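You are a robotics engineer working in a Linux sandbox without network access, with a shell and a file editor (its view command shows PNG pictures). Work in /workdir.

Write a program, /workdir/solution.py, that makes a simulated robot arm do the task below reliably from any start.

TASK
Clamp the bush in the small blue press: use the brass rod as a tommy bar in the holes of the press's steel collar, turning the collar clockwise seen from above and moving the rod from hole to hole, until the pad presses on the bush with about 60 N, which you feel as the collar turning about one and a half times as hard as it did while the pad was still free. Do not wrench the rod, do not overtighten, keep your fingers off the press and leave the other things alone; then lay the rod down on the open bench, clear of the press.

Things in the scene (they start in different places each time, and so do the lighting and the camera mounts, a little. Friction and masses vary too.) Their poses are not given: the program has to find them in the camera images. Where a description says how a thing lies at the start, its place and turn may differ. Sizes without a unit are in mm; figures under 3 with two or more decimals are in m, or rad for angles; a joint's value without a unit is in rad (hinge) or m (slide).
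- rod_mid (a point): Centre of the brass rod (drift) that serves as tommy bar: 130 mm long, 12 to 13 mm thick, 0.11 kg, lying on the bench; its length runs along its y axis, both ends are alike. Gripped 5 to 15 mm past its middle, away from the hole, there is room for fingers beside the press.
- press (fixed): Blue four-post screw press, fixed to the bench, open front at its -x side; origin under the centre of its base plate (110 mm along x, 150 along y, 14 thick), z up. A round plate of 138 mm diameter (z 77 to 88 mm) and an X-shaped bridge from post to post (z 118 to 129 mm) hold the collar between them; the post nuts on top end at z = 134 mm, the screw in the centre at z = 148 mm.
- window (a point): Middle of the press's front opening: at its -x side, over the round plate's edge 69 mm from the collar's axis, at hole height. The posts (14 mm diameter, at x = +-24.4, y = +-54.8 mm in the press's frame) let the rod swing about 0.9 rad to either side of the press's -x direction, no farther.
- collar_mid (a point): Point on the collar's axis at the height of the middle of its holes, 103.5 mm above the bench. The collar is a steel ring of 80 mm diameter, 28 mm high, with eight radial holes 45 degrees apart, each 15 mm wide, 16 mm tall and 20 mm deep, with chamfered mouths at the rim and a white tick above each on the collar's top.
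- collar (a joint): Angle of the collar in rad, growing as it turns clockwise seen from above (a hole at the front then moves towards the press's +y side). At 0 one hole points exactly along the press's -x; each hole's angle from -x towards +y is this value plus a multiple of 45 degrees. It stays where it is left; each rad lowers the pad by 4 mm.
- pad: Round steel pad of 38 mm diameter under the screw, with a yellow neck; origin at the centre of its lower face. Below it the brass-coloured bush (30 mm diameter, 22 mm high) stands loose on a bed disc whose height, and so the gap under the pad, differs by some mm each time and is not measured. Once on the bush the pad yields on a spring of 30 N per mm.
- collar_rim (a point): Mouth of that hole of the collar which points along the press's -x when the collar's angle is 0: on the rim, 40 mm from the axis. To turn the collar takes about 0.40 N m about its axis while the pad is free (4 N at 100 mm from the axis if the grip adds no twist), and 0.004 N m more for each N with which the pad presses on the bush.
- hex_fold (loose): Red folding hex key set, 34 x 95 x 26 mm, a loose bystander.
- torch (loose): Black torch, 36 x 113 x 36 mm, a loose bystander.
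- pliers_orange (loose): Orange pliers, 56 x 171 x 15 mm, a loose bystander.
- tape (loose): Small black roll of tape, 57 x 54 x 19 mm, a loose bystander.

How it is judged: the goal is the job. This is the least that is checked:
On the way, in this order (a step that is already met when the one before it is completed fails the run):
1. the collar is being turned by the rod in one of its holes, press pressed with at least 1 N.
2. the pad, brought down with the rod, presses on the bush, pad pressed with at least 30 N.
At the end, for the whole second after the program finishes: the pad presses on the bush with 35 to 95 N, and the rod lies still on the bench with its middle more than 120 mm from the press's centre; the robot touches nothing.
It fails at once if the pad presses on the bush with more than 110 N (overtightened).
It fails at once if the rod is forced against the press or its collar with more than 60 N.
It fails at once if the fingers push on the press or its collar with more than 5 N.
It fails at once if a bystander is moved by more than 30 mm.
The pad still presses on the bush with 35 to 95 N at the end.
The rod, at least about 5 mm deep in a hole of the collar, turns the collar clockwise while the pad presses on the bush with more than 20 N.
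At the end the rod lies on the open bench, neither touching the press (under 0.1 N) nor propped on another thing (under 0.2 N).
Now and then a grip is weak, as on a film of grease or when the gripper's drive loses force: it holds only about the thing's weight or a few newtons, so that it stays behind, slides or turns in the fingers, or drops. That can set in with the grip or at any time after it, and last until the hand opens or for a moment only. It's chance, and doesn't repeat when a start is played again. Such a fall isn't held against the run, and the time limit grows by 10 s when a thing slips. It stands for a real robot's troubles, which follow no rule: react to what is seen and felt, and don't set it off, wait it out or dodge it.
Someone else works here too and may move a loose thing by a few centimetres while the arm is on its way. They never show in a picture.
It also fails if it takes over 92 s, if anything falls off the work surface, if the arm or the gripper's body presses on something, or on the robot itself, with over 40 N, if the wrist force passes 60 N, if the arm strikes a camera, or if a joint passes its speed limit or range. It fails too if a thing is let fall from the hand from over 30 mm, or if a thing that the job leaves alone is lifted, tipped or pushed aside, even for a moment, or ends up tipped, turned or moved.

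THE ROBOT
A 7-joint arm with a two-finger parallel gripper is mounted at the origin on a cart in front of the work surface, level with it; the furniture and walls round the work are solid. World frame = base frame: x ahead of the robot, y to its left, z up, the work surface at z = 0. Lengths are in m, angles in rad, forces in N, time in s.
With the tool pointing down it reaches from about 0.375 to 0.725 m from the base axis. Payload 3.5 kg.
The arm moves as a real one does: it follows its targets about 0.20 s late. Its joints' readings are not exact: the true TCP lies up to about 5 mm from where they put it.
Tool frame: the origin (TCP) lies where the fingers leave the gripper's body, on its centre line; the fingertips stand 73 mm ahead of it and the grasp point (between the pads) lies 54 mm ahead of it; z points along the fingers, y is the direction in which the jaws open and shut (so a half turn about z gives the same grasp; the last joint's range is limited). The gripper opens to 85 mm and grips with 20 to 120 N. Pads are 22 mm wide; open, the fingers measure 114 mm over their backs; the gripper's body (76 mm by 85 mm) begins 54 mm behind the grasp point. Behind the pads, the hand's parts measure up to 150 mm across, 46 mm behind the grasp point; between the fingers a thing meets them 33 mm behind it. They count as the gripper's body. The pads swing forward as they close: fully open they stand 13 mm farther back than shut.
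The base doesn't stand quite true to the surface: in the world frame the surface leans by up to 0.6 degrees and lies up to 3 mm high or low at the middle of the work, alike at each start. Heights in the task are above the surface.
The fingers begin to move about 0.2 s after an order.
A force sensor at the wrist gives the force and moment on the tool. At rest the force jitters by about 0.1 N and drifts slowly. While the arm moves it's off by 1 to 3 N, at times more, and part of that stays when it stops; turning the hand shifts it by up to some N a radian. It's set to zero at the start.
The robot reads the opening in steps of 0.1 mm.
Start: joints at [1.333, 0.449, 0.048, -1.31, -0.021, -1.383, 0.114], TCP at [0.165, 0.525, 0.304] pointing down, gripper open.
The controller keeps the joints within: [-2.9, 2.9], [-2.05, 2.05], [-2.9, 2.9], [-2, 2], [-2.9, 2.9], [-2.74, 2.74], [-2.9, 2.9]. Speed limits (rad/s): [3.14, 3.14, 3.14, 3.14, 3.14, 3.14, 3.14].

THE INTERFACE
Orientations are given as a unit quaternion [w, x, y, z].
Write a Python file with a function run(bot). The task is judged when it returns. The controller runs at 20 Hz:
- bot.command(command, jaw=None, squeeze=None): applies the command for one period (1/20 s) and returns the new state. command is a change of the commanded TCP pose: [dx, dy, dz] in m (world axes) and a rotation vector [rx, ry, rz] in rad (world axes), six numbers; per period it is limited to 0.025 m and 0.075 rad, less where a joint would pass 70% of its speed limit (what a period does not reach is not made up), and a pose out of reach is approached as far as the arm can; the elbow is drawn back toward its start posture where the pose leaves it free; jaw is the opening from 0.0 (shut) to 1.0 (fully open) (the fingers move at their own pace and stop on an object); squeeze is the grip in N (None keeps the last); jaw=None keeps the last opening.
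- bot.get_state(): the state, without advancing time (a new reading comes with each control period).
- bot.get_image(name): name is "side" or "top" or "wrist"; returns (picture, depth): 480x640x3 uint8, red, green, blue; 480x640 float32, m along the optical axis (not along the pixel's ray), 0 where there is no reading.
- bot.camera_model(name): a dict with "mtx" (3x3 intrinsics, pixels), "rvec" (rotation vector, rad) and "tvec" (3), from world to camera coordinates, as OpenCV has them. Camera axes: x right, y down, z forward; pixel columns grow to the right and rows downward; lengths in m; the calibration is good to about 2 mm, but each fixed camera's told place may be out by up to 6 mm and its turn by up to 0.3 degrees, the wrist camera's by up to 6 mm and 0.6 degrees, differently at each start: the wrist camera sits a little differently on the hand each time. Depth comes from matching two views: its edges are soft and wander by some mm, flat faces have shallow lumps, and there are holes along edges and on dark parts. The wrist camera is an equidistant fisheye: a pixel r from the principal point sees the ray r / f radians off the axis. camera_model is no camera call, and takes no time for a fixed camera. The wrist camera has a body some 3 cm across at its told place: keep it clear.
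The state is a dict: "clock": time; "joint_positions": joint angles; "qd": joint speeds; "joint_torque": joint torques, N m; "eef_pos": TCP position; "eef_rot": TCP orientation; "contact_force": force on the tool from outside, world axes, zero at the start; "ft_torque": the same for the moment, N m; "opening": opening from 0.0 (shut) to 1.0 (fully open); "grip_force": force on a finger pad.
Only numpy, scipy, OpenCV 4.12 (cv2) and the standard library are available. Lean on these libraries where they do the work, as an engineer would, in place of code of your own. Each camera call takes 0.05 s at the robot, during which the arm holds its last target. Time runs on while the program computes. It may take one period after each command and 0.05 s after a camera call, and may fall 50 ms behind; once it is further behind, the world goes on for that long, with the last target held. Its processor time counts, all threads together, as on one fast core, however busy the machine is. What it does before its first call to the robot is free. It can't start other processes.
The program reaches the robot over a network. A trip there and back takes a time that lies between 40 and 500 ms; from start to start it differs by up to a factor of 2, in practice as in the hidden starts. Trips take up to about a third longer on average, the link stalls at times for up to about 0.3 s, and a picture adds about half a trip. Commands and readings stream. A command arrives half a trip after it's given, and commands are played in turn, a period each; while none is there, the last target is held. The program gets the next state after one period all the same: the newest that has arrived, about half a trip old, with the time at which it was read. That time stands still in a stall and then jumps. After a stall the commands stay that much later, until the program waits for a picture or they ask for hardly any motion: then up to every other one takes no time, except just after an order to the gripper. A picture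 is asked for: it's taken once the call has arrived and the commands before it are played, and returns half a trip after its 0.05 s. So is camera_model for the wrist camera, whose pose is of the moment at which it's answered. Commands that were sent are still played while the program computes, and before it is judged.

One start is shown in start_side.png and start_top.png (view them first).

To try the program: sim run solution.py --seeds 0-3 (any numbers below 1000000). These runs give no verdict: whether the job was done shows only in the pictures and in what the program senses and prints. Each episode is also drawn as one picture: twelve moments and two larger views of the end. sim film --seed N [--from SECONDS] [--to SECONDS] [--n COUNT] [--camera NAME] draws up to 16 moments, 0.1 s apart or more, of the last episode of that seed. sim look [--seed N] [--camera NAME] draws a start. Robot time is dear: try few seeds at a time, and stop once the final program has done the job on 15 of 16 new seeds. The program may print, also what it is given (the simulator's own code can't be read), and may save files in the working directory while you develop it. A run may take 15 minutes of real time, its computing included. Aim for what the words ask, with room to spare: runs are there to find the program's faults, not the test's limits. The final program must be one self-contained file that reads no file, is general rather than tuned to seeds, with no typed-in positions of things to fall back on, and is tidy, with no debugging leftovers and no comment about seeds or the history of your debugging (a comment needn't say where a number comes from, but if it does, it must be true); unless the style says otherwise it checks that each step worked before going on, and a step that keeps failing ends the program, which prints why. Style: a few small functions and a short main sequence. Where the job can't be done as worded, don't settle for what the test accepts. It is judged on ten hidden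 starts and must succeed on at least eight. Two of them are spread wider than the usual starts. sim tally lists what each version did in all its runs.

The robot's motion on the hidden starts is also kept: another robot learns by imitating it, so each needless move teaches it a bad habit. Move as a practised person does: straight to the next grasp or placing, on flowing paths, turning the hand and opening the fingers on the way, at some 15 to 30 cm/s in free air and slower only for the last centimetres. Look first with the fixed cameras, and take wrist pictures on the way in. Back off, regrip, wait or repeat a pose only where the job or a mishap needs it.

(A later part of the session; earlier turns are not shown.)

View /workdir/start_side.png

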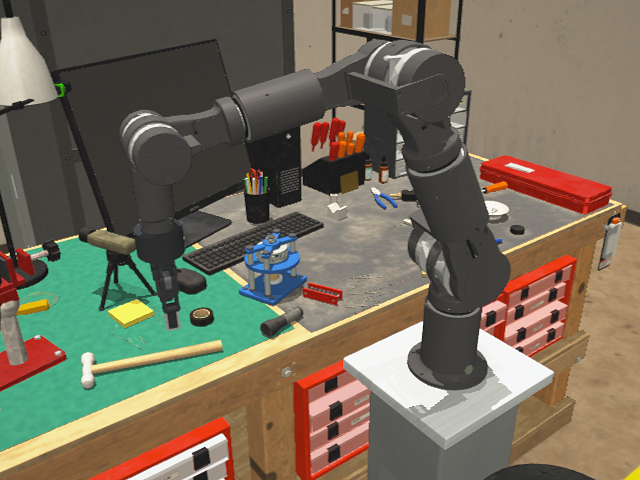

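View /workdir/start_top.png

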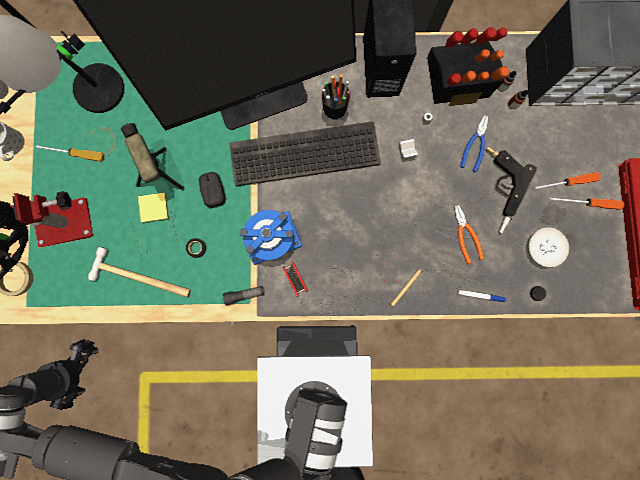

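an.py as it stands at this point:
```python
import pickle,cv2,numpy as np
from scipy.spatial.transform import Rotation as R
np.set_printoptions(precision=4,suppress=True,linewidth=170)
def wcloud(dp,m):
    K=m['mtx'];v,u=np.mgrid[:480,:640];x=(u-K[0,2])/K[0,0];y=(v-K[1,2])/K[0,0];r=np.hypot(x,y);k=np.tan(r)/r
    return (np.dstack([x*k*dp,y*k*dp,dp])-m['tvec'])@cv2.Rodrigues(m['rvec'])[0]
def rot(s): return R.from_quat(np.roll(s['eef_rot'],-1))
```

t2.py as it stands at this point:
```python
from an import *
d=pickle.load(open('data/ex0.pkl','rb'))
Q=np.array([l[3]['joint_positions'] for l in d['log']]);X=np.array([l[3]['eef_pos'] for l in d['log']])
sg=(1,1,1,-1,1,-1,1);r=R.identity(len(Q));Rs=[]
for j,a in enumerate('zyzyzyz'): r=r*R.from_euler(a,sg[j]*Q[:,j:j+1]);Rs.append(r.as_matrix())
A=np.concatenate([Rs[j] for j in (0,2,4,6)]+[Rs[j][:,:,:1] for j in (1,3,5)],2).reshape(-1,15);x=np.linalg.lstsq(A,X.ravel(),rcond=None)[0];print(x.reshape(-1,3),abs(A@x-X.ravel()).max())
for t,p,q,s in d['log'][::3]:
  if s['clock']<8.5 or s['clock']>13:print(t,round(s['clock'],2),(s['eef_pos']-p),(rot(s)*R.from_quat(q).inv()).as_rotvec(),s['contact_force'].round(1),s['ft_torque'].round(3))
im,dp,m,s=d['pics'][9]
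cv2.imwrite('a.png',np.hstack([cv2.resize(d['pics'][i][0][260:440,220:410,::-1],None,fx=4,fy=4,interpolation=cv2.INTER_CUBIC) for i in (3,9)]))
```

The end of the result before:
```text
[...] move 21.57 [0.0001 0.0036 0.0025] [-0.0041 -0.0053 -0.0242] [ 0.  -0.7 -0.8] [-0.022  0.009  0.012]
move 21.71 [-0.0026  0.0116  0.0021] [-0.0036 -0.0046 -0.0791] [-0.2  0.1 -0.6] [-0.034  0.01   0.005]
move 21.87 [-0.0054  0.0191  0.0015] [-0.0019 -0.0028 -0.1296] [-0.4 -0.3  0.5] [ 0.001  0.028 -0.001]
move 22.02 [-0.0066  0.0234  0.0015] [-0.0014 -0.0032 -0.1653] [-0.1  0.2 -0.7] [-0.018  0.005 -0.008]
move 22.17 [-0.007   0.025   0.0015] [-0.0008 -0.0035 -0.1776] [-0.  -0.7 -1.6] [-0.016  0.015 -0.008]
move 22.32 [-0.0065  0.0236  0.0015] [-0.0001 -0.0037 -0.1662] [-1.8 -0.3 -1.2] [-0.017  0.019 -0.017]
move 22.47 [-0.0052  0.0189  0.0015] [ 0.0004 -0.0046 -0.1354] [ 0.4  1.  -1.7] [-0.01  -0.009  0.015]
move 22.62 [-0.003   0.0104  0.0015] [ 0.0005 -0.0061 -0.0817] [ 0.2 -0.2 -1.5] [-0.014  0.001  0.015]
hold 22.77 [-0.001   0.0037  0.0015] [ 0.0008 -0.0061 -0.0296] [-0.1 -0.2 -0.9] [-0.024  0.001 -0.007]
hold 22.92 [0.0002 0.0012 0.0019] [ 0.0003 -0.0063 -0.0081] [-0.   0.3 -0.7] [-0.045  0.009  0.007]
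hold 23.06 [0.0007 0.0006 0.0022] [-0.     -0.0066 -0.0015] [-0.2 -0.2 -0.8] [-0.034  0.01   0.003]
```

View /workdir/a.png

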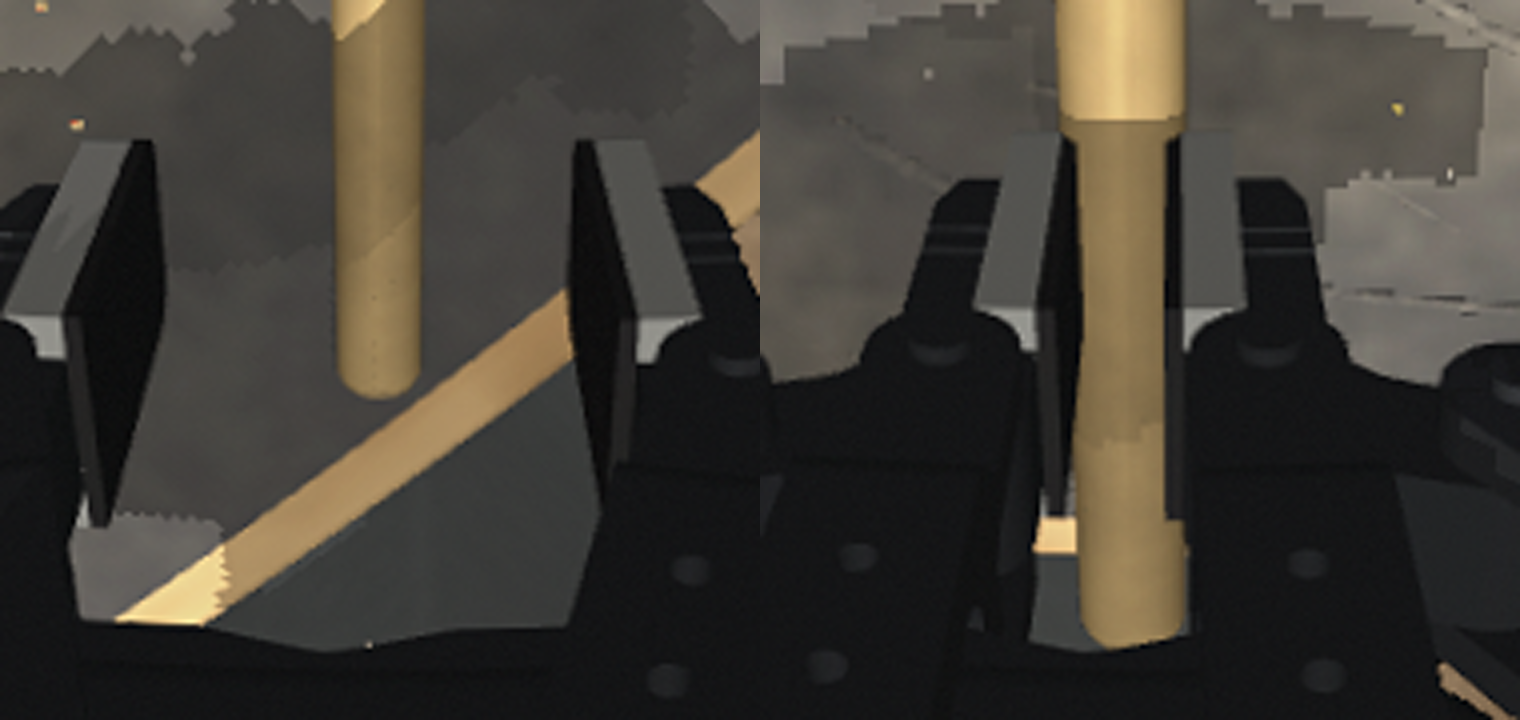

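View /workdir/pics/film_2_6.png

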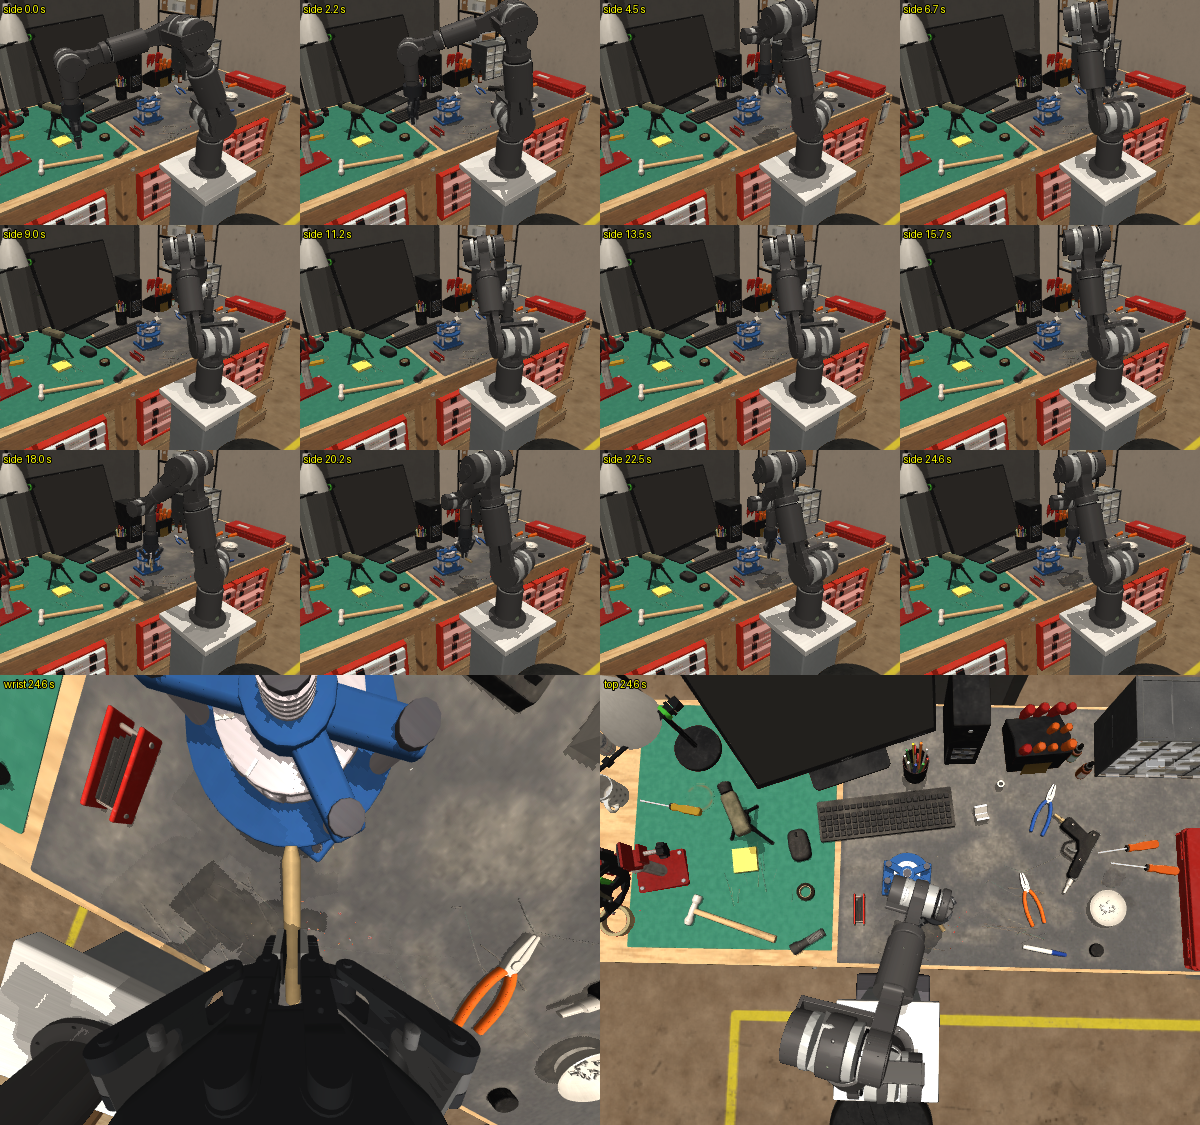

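```bash
cd /workdir; cat > t3.py <<'E'
from an import *
d=pickle.load(open('data/ex0.pkl','rb'));c=pickle.load(open('data/cap0.pkl','rb'))
o=[]
for im,dp,m,s in [(*c['wrist'][0],c['wrist'][1],c['state']),d['pics'][0],d['pics'][2]]:
  T=(wcloud(dp,m)-s['eef_pos'])@rot(s).as_matrix();k=(dp>0)&(dp<.17);q=T[k]*1000
  a=np.zeros((600,1600,3),'u1');col=cv2.applyColorMap(np.clip((q[:,0]+5)/45*255,0,255).astype('u1'),cv2.COLORMAP_JET)[:,0]
  for z in range(-20,81,10):cv2.line(a,(0,z*5+150),(1600,z*5+150),(60,60,60));cv2.putText(a,str(z),(0,z*5+150),0,.4,(255,255,255))
  for y in range(-80,81,10):cv2.line(a,(y*5+500,0),(y*5+500,600),(60,60,60));cv2.putText(a,str(y),(y*5+500,10),0,.4,(255,255,255))
  for y in range(-30,51,10):cv2.line(a,(y*5+1200,0),(y*5+1200,600),(60,60,60));cv2.putText(a,str(y),(y*5+1200,10),0,.4,(255,255,255))
  v=np.clip(q[:,2]*5+150,0,599).astype(int)
  a[v,np.clip(q[:,1]*5+500,0,1599).astype(int)]=col;a[v,np.clip(q[:,0]*5+1200,0,1599).astype(int)]=col;o.append(a)
cv2.imwrite('a.png',np.vstack(o))
E
python3 t3.py
rm pics/look*; for s in $(seq 10 39); do sim look --seed $s --camera top >/dev/null; done
python3 -c "
import cv2,numpy as np,glob
I=[cv2.imread(f)[150:340,180:520] for f in sorted(glob.glob('pics/look_*'),key=lambda f:int(f[10:-4]))]
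for i,a in enumerate(I):cv2.putText(a,str(i+10),(3,15),0,.5,(255,255,255))
cv2.imwrite('b.png',np.vstack([np.hstack(I[i:i+5]) for i in range(0,30,5)]))"
```

View /workdir/a.png

View /workdir/b.png

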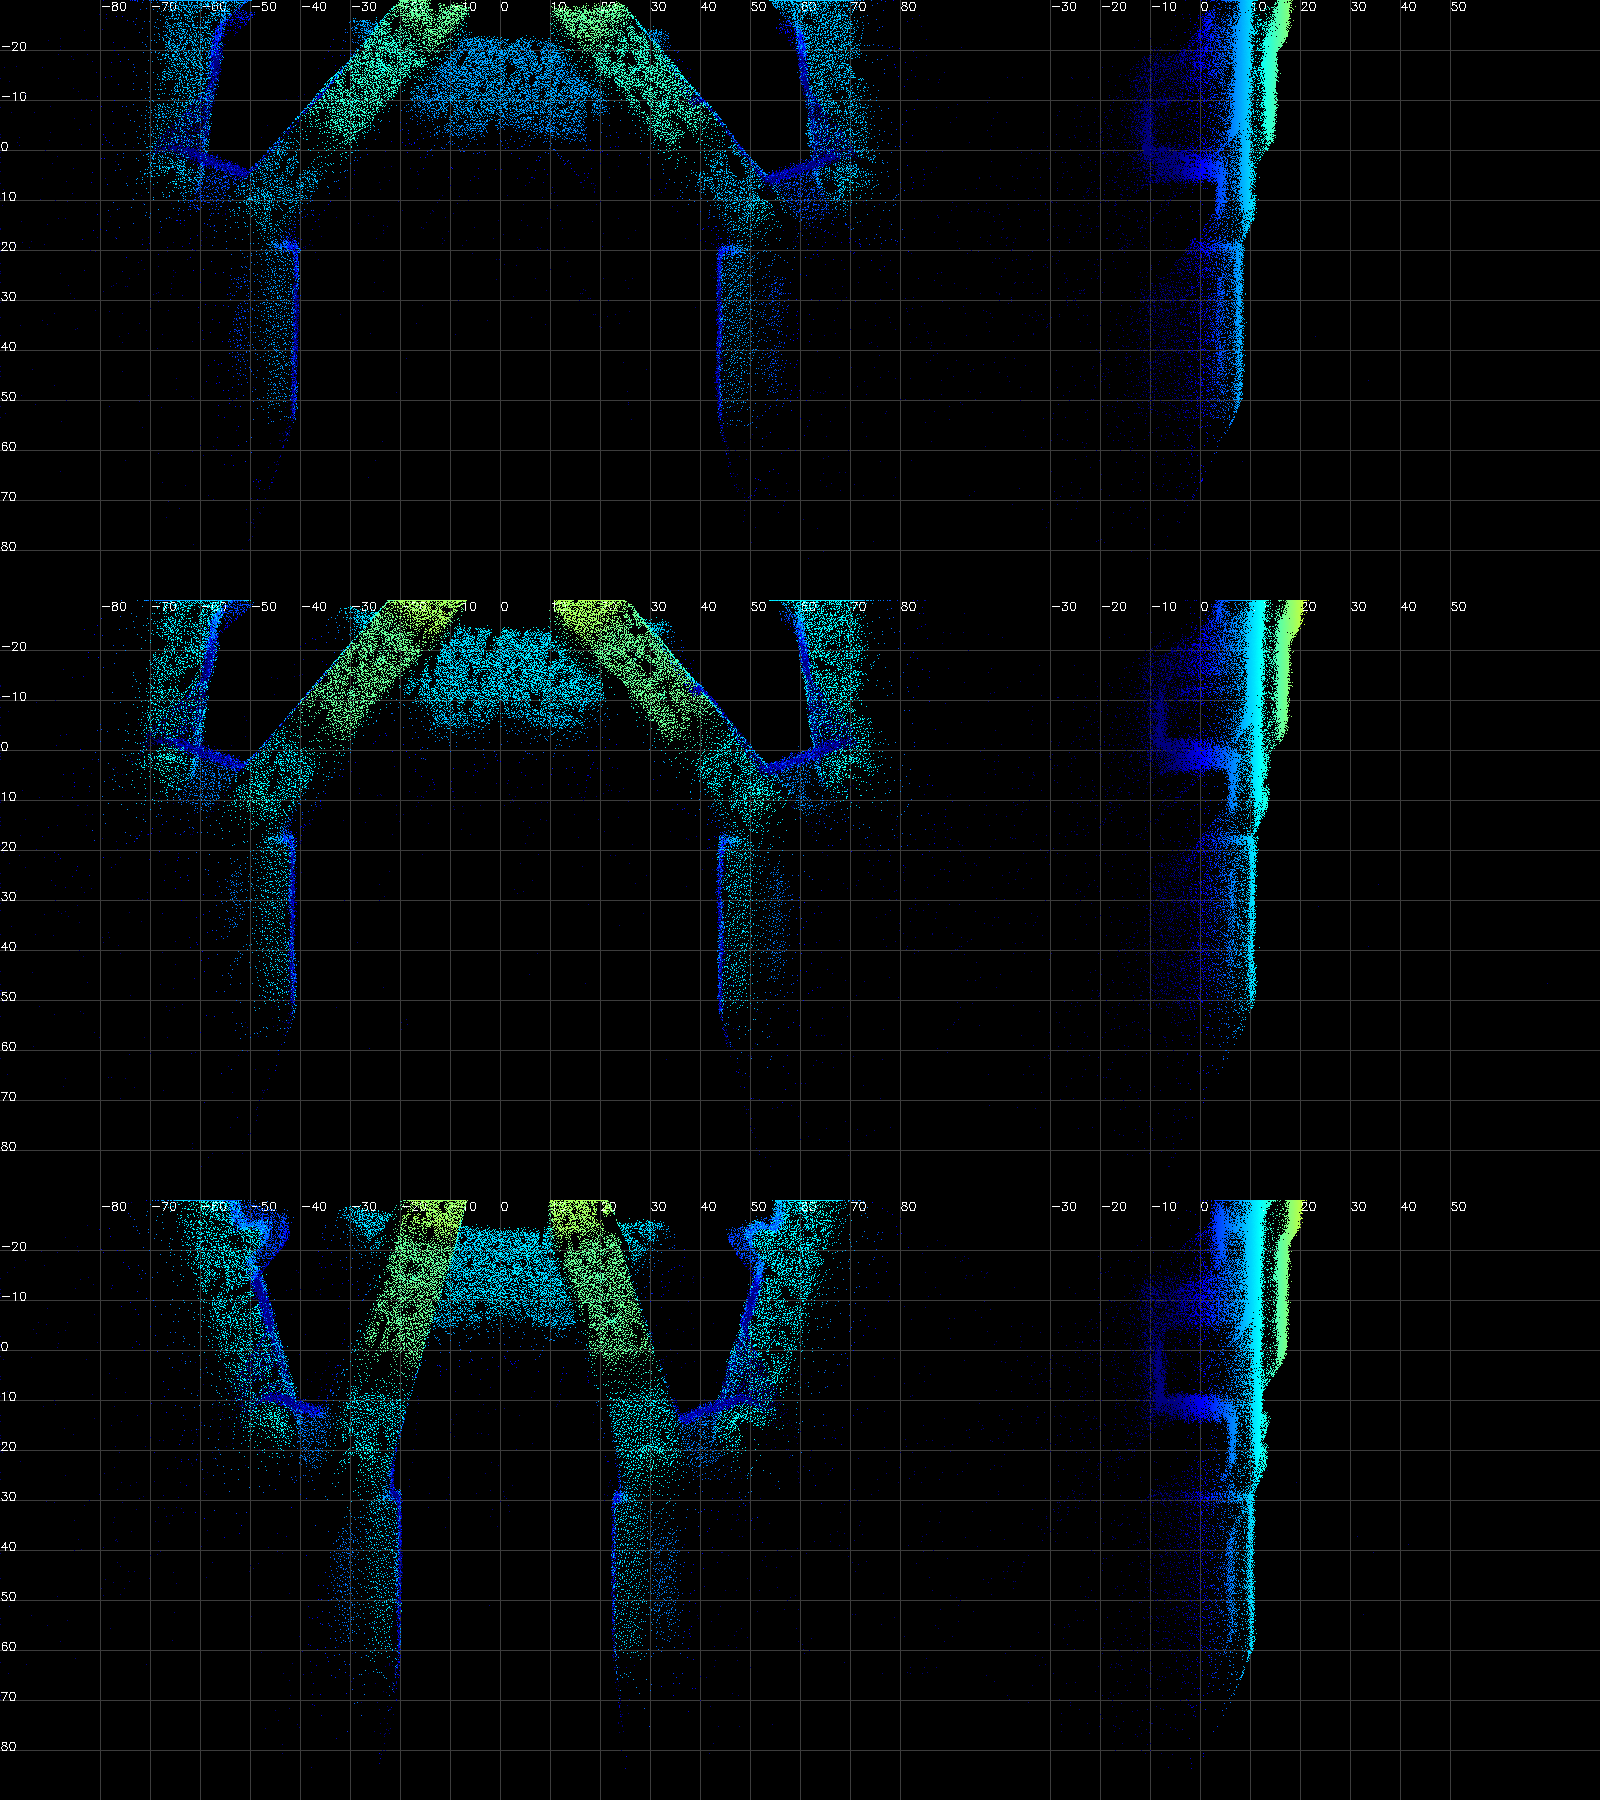

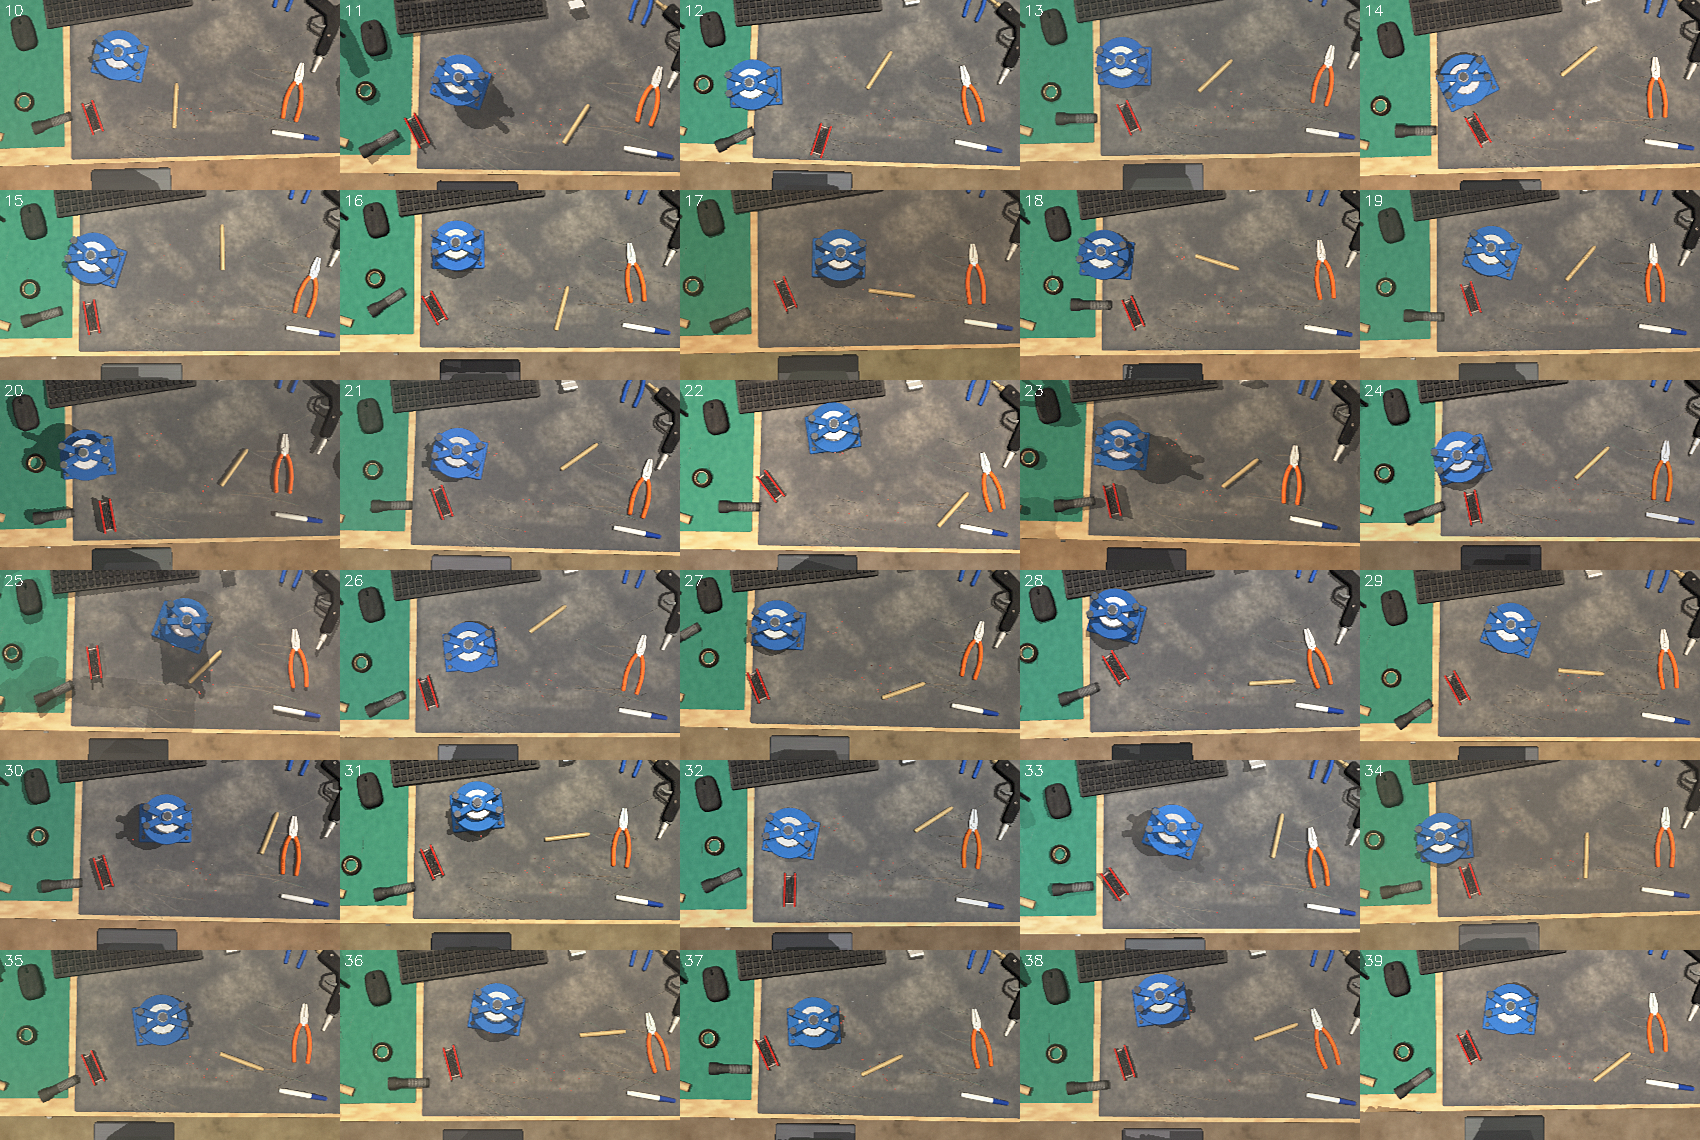

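```bash
cd /workdir; cat > t4.py <<'E'
from an import *
import glob
d=pickle.load(open('data/ex0.pkl','rb'));c=pickle.load(open('data/cap0.pkl','rb'))
for im,dp,m,s in [(*c['wrist'][0],c['wrist'][1],c['state']),d['pics'][0]]:
  T=(wcloud(dp,m)-s['eef_pos'])@rot(s).as_matrix();x,y,z=T[(dp>0)&(dp<.17)].T
  pad=(z>.028)&(z<.046);x0=np.percentile(x[pad],85)
  inner=pad&(x<x0-.007)&(x>x0-.018)
  y0=(np.median(y[inner&(y>0)])+np.median(y[inner&(y<0)]))/2
  k=(abs(x-x0+.012)<.004)&(abs(abs(y-y0)-.0555)<.0025)&(abs(z-.006)<.012)
  print(x0,y0,np.median(y[inner&(y>0)]),k.sum(),np.percentile(z[k],[25,50,75]))
im=d['pics'][3][0];h=cv2.cvtColor(im,cv2.COLOR_RGB2HSV);print(h[200,302:330:3],h[320,303:328:3],h[215,510],h[290,420])
o=[]
for f in sorted(glob.glob('pics/look_*'),key=lambda f:int(f[10:-4])):
  a=cv2.imread(f)[150:340,180:520];h,s,v=cv2.split(cv2.cvtColor(a,cv2.COLOR_BGR2HSV));a=a//3
  a[(h>=16)&(h<=27)&(s>72)&(v>95)]=(0,255,255);a[(h>98)&(h<116)&(s>110)]=(255,0,0);o.append(a)
cv2.imwrite('b.png',np.vstack([np.hstack(o[i:i+5]) for i in range(0,30,5)]))
E
python3 t4.py
```

View /workdir/b.png

```text
0.007787340065297495 0.001478621882581712 0.043813620434429774 569 [0.0036 0.0043 0.005 ]
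0.010269244940732693 0.0012690958494987054 0.04411231178771288 613 [0.002  0.0025 0.0032]
[[ 18  83 107]
 [ 19 115 190]
 [ 19 111 211]
 [ 20 107 229]
 [ 24  95 239]
 [ 19 109 217]
 [ 18 112 201]
 [ 19 117 175]
 [ 19 105 104]
 [ 18  27 121]] [[ 18  53  62]
 [ 19 114 112]
 [ 19 110 128]
 [ 19 110 139]
 [ 19 110 149]
 [ 19 109 148]
 [ 19 113 133]
 [ 19 119 105]
 [ 23  14  71]] [ 18 113 227] [ 18 108 174]
```

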